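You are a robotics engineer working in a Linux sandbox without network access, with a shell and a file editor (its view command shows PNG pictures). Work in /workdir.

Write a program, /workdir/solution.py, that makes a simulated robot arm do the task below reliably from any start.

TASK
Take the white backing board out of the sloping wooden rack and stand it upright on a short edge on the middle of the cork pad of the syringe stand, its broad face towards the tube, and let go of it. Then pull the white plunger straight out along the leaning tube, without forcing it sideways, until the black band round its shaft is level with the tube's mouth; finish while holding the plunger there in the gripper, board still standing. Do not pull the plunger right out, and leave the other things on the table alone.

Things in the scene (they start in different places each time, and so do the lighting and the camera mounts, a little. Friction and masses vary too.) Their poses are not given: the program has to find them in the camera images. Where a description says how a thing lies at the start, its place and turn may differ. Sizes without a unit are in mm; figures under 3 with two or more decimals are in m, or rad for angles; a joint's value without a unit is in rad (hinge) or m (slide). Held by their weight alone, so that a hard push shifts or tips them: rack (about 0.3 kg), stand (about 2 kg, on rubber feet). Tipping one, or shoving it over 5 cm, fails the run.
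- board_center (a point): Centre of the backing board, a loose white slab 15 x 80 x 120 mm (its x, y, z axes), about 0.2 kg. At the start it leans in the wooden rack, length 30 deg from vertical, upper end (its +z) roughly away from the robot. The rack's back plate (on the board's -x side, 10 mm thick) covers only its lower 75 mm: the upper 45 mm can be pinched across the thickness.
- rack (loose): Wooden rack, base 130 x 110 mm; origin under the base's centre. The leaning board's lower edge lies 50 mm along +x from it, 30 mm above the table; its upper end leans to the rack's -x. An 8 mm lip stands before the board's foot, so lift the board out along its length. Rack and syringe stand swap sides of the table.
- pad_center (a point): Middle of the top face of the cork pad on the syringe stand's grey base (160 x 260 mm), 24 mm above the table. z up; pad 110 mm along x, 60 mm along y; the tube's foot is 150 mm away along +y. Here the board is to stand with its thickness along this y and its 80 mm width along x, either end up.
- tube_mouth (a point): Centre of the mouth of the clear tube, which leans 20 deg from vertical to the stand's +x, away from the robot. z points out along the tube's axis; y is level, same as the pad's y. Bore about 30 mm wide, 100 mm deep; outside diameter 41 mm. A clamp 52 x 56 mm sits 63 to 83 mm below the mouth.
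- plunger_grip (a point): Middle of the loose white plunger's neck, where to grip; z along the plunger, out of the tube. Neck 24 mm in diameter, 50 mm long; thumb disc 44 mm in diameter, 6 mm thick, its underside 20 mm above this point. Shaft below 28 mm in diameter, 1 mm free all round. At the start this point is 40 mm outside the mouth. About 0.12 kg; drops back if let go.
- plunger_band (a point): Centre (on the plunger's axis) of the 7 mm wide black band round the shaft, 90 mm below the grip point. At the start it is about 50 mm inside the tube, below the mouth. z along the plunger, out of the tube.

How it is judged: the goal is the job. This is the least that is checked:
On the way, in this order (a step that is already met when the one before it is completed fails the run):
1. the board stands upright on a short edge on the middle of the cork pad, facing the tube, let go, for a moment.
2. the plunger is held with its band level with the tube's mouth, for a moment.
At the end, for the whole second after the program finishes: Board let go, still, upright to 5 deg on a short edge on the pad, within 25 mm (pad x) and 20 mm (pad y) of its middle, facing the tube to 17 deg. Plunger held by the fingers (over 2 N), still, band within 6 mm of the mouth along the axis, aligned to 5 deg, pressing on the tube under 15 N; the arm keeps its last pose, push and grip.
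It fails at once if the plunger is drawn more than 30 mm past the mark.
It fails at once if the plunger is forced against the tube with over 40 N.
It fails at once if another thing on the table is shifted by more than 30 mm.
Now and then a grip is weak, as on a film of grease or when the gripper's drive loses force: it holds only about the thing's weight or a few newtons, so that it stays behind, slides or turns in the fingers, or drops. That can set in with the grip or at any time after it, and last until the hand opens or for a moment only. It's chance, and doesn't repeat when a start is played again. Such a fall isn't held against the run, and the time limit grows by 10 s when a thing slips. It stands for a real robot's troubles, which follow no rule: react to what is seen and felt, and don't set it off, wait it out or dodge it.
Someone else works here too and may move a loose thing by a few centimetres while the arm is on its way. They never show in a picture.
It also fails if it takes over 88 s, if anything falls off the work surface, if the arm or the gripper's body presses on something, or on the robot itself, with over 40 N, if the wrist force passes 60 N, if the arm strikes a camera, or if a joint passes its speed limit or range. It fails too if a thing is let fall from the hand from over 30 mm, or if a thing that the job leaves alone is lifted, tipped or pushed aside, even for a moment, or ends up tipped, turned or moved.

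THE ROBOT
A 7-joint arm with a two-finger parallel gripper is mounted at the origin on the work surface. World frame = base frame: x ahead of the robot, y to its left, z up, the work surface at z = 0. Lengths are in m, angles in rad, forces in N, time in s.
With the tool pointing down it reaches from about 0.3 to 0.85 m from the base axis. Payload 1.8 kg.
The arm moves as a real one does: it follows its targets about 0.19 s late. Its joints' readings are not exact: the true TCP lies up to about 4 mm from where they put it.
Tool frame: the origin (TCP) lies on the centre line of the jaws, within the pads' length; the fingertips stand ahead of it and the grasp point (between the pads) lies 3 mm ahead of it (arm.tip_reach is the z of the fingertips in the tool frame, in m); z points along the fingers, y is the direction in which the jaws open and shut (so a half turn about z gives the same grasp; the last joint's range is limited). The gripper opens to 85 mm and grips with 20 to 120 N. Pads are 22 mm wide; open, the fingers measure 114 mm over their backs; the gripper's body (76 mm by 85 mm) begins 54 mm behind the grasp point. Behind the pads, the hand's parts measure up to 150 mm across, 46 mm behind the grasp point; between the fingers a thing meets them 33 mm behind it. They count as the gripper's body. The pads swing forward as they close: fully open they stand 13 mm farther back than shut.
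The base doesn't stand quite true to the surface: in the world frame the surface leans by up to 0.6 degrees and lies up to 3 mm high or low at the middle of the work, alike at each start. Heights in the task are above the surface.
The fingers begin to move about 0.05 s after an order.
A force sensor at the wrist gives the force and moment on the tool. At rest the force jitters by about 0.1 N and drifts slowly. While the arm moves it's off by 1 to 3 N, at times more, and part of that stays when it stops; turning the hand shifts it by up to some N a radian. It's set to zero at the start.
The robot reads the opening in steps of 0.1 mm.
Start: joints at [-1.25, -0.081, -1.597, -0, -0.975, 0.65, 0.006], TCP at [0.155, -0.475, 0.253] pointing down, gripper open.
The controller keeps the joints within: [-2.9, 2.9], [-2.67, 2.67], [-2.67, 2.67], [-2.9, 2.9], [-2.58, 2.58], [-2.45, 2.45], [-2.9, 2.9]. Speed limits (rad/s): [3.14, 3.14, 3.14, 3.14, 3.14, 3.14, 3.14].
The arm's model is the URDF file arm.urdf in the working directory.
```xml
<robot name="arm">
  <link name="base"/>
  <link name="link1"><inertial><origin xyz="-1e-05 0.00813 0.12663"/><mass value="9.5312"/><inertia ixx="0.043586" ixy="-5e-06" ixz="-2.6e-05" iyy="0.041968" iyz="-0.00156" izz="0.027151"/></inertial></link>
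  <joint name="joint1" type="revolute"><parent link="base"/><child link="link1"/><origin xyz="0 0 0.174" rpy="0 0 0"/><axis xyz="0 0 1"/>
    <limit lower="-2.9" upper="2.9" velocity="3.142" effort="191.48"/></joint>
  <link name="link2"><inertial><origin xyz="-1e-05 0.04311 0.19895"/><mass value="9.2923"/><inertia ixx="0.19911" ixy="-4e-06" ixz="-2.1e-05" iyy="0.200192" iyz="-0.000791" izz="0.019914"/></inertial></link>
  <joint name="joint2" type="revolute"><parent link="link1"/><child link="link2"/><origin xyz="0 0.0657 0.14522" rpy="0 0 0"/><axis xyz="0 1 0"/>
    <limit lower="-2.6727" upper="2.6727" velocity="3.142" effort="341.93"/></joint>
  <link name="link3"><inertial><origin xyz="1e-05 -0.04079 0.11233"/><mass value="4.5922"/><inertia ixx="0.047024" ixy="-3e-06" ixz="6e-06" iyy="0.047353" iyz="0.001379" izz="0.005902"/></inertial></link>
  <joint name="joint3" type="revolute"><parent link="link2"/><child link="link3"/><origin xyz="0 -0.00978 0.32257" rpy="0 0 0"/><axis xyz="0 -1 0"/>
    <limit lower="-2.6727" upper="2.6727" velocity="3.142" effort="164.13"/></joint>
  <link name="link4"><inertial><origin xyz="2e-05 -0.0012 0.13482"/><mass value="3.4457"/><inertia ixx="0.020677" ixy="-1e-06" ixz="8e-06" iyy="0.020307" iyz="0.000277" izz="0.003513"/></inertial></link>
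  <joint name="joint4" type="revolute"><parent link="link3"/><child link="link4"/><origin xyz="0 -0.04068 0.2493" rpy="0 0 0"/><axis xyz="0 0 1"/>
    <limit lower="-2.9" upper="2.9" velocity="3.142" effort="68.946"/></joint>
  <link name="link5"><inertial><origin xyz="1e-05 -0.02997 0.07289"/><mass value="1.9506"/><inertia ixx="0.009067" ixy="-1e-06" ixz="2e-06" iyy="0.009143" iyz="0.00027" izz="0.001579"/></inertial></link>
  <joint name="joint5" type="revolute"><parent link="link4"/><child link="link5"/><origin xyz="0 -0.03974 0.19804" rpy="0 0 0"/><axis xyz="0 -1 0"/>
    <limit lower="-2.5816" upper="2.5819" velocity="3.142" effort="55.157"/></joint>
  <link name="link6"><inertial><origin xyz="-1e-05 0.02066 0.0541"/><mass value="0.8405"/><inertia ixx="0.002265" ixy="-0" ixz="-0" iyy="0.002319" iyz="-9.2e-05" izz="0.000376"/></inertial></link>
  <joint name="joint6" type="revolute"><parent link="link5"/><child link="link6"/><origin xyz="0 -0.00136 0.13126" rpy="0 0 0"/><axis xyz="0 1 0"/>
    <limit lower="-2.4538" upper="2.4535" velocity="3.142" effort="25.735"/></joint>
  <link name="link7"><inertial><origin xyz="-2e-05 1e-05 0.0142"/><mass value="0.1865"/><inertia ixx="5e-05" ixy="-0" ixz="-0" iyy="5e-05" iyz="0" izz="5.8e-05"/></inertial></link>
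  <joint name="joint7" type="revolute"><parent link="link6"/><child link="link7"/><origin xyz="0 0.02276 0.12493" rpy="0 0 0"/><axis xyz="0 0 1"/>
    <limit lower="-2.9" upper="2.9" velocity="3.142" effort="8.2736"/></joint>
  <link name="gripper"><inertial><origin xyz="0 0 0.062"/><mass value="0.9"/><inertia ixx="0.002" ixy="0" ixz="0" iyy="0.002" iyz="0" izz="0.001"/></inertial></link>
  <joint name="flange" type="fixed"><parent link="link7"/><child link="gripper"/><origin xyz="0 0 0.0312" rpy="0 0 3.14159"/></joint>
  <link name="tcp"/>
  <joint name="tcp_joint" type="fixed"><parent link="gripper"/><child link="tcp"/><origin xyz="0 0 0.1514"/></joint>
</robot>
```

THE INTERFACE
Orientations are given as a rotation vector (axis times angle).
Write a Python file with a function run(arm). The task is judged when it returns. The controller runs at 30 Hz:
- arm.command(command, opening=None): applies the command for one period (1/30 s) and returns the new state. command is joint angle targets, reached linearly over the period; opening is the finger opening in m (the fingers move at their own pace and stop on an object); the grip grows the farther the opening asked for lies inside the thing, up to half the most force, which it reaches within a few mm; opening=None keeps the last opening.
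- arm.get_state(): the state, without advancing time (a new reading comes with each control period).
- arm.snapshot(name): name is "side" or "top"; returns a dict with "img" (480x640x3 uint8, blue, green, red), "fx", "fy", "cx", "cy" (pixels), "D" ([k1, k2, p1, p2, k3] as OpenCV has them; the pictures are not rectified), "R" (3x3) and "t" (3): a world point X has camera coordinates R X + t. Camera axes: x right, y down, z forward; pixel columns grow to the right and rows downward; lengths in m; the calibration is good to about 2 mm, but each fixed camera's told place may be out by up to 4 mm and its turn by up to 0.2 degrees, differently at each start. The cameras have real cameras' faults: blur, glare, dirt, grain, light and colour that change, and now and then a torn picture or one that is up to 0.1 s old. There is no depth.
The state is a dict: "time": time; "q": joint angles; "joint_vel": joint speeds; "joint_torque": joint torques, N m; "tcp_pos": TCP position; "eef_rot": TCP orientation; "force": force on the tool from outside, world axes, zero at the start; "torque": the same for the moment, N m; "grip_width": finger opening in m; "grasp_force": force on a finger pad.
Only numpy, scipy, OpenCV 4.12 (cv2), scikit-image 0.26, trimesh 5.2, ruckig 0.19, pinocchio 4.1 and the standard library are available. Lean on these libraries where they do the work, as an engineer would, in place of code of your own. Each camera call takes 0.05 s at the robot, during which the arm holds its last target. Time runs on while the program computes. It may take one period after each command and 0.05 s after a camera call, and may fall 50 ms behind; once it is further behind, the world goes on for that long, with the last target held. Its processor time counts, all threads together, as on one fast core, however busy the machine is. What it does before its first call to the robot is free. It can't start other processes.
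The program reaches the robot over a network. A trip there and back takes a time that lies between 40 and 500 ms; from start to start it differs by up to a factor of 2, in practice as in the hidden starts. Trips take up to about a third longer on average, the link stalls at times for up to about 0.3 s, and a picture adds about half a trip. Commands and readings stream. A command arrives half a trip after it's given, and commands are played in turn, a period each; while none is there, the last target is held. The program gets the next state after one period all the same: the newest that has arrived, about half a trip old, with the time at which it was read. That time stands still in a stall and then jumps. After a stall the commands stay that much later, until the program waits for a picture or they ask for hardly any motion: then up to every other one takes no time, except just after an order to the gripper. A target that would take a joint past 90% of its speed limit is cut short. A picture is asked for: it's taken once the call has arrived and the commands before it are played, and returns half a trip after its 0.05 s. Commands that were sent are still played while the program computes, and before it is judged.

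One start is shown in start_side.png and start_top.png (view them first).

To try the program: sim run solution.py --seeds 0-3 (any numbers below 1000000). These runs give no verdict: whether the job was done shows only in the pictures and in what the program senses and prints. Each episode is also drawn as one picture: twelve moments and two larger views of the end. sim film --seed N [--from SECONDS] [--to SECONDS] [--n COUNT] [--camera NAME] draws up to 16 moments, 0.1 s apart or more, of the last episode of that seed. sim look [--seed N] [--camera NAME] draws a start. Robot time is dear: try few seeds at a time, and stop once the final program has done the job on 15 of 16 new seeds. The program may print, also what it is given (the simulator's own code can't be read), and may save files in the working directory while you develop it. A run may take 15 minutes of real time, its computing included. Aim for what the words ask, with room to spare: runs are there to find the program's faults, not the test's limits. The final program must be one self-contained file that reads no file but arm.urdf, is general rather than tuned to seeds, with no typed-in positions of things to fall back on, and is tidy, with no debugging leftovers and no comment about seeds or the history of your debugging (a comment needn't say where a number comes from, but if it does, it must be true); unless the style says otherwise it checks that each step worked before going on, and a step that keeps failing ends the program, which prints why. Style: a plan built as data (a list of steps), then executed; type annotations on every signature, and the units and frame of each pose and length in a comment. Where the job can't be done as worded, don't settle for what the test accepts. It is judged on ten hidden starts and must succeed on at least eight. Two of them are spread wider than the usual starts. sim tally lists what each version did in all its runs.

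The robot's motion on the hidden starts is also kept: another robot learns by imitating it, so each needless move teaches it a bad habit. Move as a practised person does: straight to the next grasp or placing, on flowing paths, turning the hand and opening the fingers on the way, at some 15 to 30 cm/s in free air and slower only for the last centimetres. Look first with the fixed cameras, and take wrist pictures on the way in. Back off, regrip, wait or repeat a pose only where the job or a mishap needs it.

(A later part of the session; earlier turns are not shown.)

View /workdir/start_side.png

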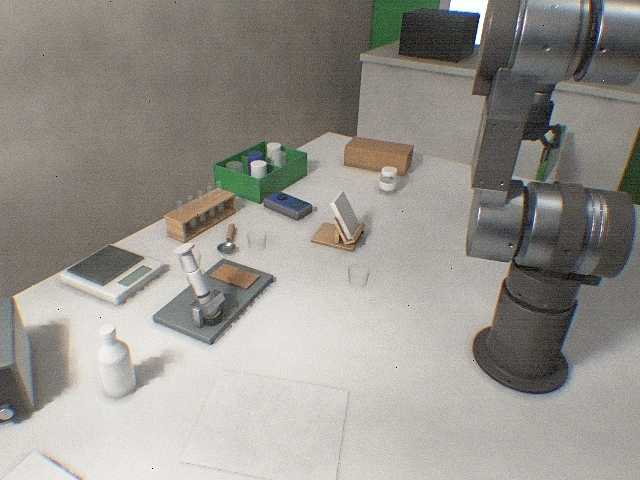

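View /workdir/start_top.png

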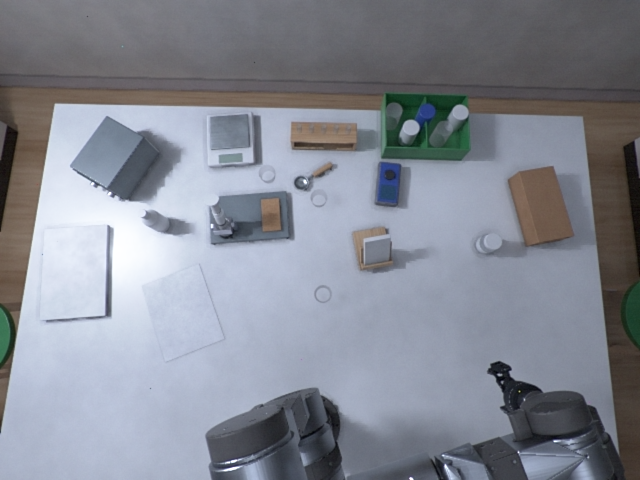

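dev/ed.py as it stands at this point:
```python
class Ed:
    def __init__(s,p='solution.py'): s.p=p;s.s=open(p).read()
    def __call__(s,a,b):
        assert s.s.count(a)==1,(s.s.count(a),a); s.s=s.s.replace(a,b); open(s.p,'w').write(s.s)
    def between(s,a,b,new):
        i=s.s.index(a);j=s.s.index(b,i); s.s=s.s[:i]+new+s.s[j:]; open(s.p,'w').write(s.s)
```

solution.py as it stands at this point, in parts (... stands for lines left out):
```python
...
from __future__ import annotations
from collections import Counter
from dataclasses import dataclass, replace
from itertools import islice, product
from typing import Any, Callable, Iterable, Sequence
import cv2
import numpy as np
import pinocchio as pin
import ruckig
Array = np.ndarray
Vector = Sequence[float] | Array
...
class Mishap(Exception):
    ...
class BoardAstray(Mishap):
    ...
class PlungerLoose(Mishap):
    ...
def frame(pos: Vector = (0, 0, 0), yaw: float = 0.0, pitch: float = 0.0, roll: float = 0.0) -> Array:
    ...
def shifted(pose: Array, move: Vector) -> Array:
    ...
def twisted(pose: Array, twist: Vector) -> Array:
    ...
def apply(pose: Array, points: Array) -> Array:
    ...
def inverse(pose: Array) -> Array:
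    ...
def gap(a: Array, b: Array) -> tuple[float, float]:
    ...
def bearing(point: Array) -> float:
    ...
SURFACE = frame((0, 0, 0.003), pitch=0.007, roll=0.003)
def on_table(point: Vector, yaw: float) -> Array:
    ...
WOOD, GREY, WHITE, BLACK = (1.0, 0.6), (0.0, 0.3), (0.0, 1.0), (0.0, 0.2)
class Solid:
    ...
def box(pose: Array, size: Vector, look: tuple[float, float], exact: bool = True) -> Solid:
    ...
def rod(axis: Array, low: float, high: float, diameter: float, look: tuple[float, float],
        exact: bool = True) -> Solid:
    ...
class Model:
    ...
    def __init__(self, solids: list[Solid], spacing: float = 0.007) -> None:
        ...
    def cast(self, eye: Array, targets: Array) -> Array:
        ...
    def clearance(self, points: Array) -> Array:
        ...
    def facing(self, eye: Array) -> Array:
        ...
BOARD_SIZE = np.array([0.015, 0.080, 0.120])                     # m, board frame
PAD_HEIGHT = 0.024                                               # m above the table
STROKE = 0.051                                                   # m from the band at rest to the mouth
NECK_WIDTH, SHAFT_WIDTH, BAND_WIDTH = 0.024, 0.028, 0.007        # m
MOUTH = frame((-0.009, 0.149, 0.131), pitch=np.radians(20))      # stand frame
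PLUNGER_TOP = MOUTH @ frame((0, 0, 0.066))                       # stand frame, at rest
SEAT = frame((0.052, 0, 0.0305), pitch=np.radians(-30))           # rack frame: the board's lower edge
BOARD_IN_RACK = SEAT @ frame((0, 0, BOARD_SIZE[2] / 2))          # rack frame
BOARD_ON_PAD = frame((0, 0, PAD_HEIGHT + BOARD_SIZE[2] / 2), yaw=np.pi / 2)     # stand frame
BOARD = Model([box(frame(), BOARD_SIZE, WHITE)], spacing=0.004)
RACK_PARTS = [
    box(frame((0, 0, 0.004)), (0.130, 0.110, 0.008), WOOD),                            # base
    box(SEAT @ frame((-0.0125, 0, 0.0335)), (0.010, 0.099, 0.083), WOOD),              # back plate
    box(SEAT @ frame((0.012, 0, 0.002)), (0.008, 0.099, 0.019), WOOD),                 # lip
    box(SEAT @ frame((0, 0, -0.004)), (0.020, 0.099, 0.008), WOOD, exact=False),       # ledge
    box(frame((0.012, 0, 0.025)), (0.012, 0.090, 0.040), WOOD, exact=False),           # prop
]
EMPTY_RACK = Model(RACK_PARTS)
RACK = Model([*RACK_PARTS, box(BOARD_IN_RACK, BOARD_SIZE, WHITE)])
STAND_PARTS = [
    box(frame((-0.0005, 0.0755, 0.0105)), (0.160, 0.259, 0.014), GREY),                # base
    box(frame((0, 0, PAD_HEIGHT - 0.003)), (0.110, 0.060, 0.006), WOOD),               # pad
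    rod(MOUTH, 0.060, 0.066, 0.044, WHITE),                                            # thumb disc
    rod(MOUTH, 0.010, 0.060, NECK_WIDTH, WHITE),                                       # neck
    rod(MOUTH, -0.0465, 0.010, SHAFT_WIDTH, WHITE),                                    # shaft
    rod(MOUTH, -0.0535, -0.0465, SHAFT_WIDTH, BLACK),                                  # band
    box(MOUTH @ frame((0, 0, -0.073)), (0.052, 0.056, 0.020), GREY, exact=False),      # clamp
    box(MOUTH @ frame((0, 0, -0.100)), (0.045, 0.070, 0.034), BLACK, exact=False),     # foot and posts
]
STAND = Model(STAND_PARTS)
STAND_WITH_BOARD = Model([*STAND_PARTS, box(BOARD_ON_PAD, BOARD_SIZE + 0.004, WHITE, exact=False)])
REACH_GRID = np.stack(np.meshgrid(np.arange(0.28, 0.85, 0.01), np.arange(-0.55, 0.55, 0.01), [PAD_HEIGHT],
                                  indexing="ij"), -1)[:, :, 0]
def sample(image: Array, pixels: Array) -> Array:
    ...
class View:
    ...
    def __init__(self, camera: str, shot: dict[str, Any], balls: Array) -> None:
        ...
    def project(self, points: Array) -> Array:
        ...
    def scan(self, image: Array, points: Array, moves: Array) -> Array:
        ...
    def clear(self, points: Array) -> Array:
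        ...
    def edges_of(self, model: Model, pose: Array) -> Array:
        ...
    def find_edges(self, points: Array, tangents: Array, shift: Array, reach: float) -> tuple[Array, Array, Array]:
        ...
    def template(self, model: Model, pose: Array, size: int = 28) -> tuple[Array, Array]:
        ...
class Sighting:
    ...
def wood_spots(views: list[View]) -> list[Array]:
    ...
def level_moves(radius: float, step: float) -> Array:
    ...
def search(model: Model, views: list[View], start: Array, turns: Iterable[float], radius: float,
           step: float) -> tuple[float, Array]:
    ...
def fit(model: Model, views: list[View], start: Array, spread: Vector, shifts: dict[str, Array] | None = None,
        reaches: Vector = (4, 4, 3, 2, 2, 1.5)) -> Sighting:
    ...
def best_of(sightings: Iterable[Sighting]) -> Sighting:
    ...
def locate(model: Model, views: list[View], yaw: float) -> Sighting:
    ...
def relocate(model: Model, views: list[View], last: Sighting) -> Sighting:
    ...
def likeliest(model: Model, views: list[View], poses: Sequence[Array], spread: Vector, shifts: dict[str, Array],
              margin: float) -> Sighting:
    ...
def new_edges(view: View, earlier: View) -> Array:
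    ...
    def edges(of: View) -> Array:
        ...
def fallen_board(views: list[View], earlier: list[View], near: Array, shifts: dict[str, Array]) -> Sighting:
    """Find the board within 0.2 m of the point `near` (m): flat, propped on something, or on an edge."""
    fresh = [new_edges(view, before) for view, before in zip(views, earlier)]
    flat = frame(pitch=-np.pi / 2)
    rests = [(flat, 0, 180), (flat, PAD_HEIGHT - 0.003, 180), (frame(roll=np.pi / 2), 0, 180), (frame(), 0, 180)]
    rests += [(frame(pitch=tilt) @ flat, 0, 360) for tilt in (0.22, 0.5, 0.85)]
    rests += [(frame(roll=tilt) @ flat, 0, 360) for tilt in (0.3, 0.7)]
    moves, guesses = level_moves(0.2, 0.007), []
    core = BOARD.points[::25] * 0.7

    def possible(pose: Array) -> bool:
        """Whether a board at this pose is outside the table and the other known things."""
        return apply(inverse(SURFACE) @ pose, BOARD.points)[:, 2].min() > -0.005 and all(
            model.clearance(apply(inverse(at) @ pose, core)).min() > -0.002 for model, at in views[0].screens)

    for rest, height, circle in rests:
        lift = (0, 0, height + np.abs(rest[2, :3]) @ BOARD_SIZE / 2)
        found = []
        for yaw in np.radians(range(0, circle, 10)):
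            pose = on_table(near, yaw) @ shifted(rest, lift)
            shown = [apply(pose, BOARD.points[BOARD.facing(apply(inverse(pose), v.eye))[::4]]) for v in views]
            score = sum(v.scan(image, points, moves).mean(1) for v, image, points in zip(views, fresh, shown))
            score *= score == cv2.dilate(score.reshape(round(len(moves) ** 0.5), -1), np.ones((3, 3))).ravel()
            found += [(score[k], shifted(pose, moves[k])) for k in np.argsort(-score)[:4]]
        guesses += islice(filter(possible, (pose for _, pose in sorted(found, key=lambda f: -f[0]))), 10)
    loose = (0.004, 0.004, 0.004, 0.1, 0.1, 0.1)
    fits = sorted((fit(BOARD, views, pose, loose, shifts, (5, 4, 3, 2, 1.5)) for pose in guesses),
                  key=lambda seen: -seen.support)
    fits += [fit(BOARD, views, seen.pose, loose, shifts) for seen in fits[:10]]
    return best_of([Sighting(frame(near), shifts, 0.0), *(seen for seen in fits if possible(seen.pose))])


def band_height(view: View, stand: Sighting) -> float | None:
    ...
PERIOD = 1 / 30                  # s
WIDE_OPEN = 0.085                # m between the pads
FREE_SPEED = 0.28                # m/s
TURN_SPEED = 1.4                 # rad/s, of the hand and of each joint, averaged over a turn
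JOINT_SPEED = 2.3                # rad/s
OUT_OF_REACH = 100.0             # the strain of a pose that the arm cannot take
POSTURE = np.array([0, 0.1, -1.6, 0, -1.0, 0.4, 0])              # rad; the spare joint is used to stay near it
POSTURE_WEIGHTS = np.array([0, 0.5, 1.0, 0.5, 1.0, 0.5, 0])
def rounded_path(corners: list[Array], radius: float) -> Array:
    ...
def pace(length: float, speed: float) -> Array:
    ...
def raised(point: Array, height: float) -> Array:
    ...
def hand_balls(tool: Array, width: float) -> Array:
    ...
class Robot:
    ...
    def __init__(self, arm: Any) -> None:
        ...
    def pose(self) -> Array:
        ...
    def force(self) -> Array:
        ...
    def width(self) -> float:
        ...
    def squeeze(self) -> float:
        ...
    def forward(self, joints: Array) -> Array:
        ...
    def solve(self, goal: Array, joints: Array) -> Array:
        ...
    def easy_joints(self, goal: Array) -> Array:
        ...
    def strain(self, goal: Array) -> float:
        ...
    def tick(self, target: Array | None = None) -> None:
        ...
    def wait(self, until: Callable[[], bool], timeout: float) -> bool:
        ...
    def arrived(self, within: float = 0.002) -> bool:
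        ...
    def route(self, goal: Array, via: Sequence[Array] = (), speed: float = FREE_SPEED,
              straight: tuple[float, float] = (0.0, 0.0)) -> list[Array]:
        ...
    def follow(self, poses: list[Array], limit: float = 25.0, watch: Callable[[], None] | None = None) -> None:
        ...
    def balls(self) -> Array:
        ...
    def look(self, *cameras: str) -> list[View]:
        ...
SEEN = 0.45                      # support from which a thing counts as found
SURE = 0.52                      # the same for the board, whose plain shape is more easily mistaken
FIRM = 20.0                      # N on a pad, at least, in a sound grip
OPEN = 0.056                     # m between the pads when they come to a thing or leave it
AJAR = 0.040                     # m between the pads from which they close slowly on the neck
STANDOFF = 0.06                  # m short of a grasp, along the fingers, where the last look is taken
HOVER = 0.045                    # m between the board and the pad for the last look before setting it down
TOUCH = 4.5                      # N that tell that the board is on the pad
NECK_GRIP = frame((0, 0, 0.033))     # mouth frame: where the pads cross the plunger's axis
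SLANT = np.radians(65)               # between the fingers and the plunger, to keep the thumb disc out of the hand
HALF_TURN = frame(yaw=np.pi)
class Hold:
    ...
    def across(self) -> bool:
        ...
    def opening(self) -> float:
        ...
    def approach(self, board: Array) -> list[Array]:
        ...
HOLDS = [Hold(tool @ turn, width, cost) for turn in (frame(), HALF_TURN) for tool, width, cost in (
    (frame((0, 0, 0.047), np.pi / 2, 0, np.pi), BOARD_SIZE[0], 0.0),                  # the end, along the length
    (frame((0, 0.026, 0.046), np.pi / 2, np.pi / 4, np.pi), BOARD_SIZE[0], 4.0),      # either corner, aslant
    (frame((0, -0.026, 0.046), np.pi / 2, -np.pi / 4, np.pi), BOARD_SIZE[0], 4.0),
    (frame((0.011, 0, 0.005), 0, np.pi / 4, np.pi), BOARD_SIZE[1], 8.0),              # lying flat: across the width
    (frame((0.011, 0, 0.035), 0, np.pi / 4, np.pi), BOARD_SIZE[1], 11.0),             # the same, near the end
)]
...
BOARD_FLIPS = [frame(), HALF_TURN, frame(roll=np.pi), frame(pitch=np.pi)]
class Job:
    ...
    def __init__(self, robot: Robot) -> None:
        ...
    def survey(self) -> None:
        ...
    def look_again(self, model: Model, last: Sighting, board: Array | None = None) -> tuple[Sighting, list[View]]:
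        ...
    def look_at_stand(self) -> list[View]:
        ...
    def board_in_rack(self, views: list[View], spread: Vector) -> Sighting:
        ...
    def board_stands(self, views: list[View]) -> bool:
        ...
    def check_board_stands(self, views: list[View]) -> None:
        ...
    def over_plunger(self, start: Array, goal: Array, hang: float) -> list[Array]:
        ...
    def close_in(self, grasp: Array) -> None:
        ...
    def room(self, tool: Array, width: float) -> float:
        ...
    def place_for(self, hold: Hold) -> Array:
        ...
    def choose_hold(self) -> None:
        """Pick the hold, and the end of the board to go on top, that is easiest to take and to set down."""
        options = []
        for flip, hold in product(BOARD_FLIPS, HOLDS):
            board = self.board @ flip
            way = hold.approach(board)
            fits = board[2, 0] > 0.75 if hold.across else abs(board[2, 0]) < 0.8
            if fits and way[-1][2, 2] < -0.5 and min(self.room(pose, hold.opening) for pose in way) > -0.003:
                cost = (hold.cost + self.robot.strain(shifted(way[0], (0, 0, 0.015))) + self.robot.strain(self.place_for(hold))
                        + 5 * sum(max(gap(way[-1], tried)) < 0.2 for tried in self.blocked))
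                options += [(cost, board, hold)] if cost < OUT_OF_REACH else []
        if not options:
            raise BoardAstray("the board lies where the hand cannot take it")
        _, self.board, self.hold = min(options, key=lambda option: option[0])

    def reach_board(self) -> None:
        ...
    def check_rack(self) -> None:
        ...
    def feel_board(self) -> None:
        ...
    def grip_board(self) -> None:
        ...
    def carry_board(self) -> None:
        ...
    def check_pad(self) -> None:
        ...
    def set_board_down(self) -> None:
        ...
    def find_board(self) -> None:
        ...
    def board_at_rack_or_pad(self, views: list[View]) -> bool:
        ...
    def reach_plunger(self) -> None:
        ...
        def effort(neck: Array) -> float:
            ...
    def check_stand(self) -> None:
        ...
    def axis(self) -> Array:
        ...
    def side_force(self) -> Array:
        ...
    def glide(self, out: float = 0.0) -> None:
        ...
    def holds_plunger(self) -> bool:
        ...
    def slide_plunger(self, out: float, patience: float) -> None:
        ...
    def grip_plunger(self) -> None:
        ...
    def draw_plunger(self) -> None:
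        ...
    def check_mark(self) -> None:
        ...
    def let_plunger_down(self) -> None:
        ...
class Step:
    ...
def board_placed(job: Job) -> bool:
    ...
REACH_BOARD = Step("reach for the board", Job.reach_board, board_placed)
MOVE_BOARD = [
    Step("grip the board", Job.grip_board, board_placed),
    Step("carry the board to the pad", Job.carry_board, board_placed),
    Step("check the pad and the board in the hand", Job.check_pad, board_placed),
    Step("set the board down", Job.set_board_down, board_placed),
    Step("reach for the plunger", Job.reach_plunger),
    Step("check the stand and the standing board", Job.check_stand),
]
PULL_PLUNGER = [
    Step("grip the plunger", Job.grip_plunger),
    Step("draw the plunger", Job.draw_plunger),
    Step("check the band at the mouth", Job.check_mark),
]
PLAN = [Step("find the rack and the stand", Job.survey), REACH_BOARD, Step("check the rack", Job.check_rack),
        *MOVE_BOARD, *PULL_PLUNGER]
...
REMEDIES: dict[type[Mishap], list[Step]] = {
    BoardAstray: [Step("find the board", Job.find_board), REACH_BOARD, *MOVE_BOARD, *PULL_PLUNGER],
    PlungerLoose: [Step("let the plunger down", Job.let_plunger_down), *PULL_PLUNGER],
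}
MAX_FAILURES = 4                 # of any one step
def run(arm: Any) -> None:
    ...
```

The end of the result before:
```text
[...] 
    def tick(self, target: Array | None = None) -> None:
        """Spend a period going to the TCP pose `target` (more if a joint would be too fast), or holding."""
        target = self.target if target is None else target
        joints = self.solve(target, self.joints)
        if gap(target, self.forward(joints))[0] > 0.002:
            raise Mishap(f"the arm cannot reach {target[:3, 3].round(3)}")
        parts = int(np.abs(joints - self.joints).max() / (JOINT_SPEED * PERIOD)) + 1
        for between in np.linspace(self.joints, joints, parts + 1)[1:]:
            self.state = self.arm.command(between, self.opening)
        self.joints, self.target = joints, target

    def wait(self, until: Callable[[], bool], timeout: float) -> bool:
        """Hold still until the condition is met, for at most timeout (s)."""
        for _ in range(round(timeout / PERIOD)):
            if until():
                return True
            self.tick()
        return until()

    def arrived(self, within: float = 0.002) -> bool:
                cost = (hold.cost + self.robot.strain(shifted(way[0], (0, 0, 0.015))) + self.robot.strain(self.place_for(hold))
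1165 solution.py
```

```bash
cd /workdir; python - <<'E'
import sys; sys.path.insert(0,'dev')
from ed import Ed
e=Ed()
e("(0, 0, 0.015))) + self.robot.strain(self.place_for(hold))","(0, 0, 0.015)))\n                        + self.robot.strain(self.place_for(hold))")
e("    rests = [(flat, 0, 180)","    # Ways to rest: the board's turn, the height it lies on (m), and the range of headings that differ (deg).\n    rests = [(flat, 0, 180)")
E
sim run solution.py --seeds 100-107 --film | sed 's/(forces smoothed.*limit)//; /printed:/d'
```

```text
seed 100: ran (16.13 s, 0.31 s of it while the program computed)
  peaks : {'wrist_N': 11.85, 'joint_speed': 0.58}
    the board stands +6 mm (x) and -2 mm (y) from the pad's middle
    the band is +0.0 mm from the mouth, with 0.5 N across the tube
    done: the board stands on the pad and the plunger is held at its mark
seed 101: ran (20.42 s, 0.57 s of it while the program computed)
  peaks : {'wrist_N': 9.9, 'joint_speed': 0.61}
    the board stands +3 mm (x) and -3 mm (y) from the pad's middle
    the band is +0.0 mm from the mouth, with 1.7 N across the tube
    done: the board stands on the pad and the plunger is held at its mark
seed 102: ran (17.02 s, 0.33 s of it while the program computed)
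  peaks : {'wrist_N': 8.49, 'joint_speed': 0.62}
    the board stands +3 mm (x) and -3 mm (y) from the pad's middle
    the band is -4.0 mm from the mouth, with 1.0 N across the tube
    the band is +0.5 mm from the mouth, with 1.5 N across the tube
    done: the board stands on the pad and the plunger is held at its mark
seed 103: ran (19.54 s, 0.52 s of it while the program computed)
  peaks : {'wrist_N': 13.64, 'joint_speed': 0.61}
    the board stands +5 mm (x) and +3 mm (y) from the pad's middle
    the band is +0.5 mm from the mouth, with 3.4 N across the tube
    done: the board stands on the pad and the plunger is held at its mark
seed 104: ran (4.28 s, 1.73 s of it while the program computed)
  peaks : {'wrist_N': 0.92, 'joint_speed': 0.01}
    could not find the rack and the stand: the rack and the stand do not both show
    could not find the rack and the stand: the rack and the stand do not both show
    could not find the rack and the stand: the rack and the stand do not both show
    could not find the rack and the stand: the rack and the stand do not both show
    giving up: that step has failed 4 times
seed 105: ran (16.52 s, 0.39 s of it while the program computed)
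  peaks : {'wrist_N': 9.35, 'joint_speed': 0.6}
    the board stands +7 mm (x) and -2 mm (y) from the pad's middle
    the band is +0.0 mm from the mouth, with 0.7 N across the tube
    done: the board stands on the pad and the plunger is held at its mark
seed 106: ran (19.84 s, 0.45 s of it while the program computed)
  peaks : {'wrist_N': 10.99, 'joint_speed': 0.62}
    the board stands +1 mm (x) and -4 mm (y) from the pad's middle
    the band is +0.5 mm from the mouth, with 1.6 N across the tube
    done: the board stands on the pad and the plunger is held at its mark
seed 107: ran (17.7 s, 0.32 s of it while the program computed)
  peaks : {'wrist_N': 10.17, 'joint_speed': 0.63}
    the board stands +1 mm (x) and -1 mm (y) from the pad's middle
    the band is -3.5 mm from the mouth, with 2.2 N across the tube
    the band is +1.0 mm from the mouth, with 2.2 N across the tube
    done: the board stands on the pad and the plunger is held at its mark
seed 100 drawn, picture: /workdir/pics/film_53_100.png
seed 101 drawn, picture: /workdir/pics/film_53_101.png
seed 102 drawn, picture: /workdir/pics/film_53_102.png
seed 103 drawn, picture: /workdir/pics/film_53_103.png
seed 105 drawn, picture: /workdir/pics/film_53_105.png
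seed 106 drawn, picture: /workdir/pics/film_53_106.png
seed 107 drawn, picture: /workdir/pics/film_53_107.png
8 run
```

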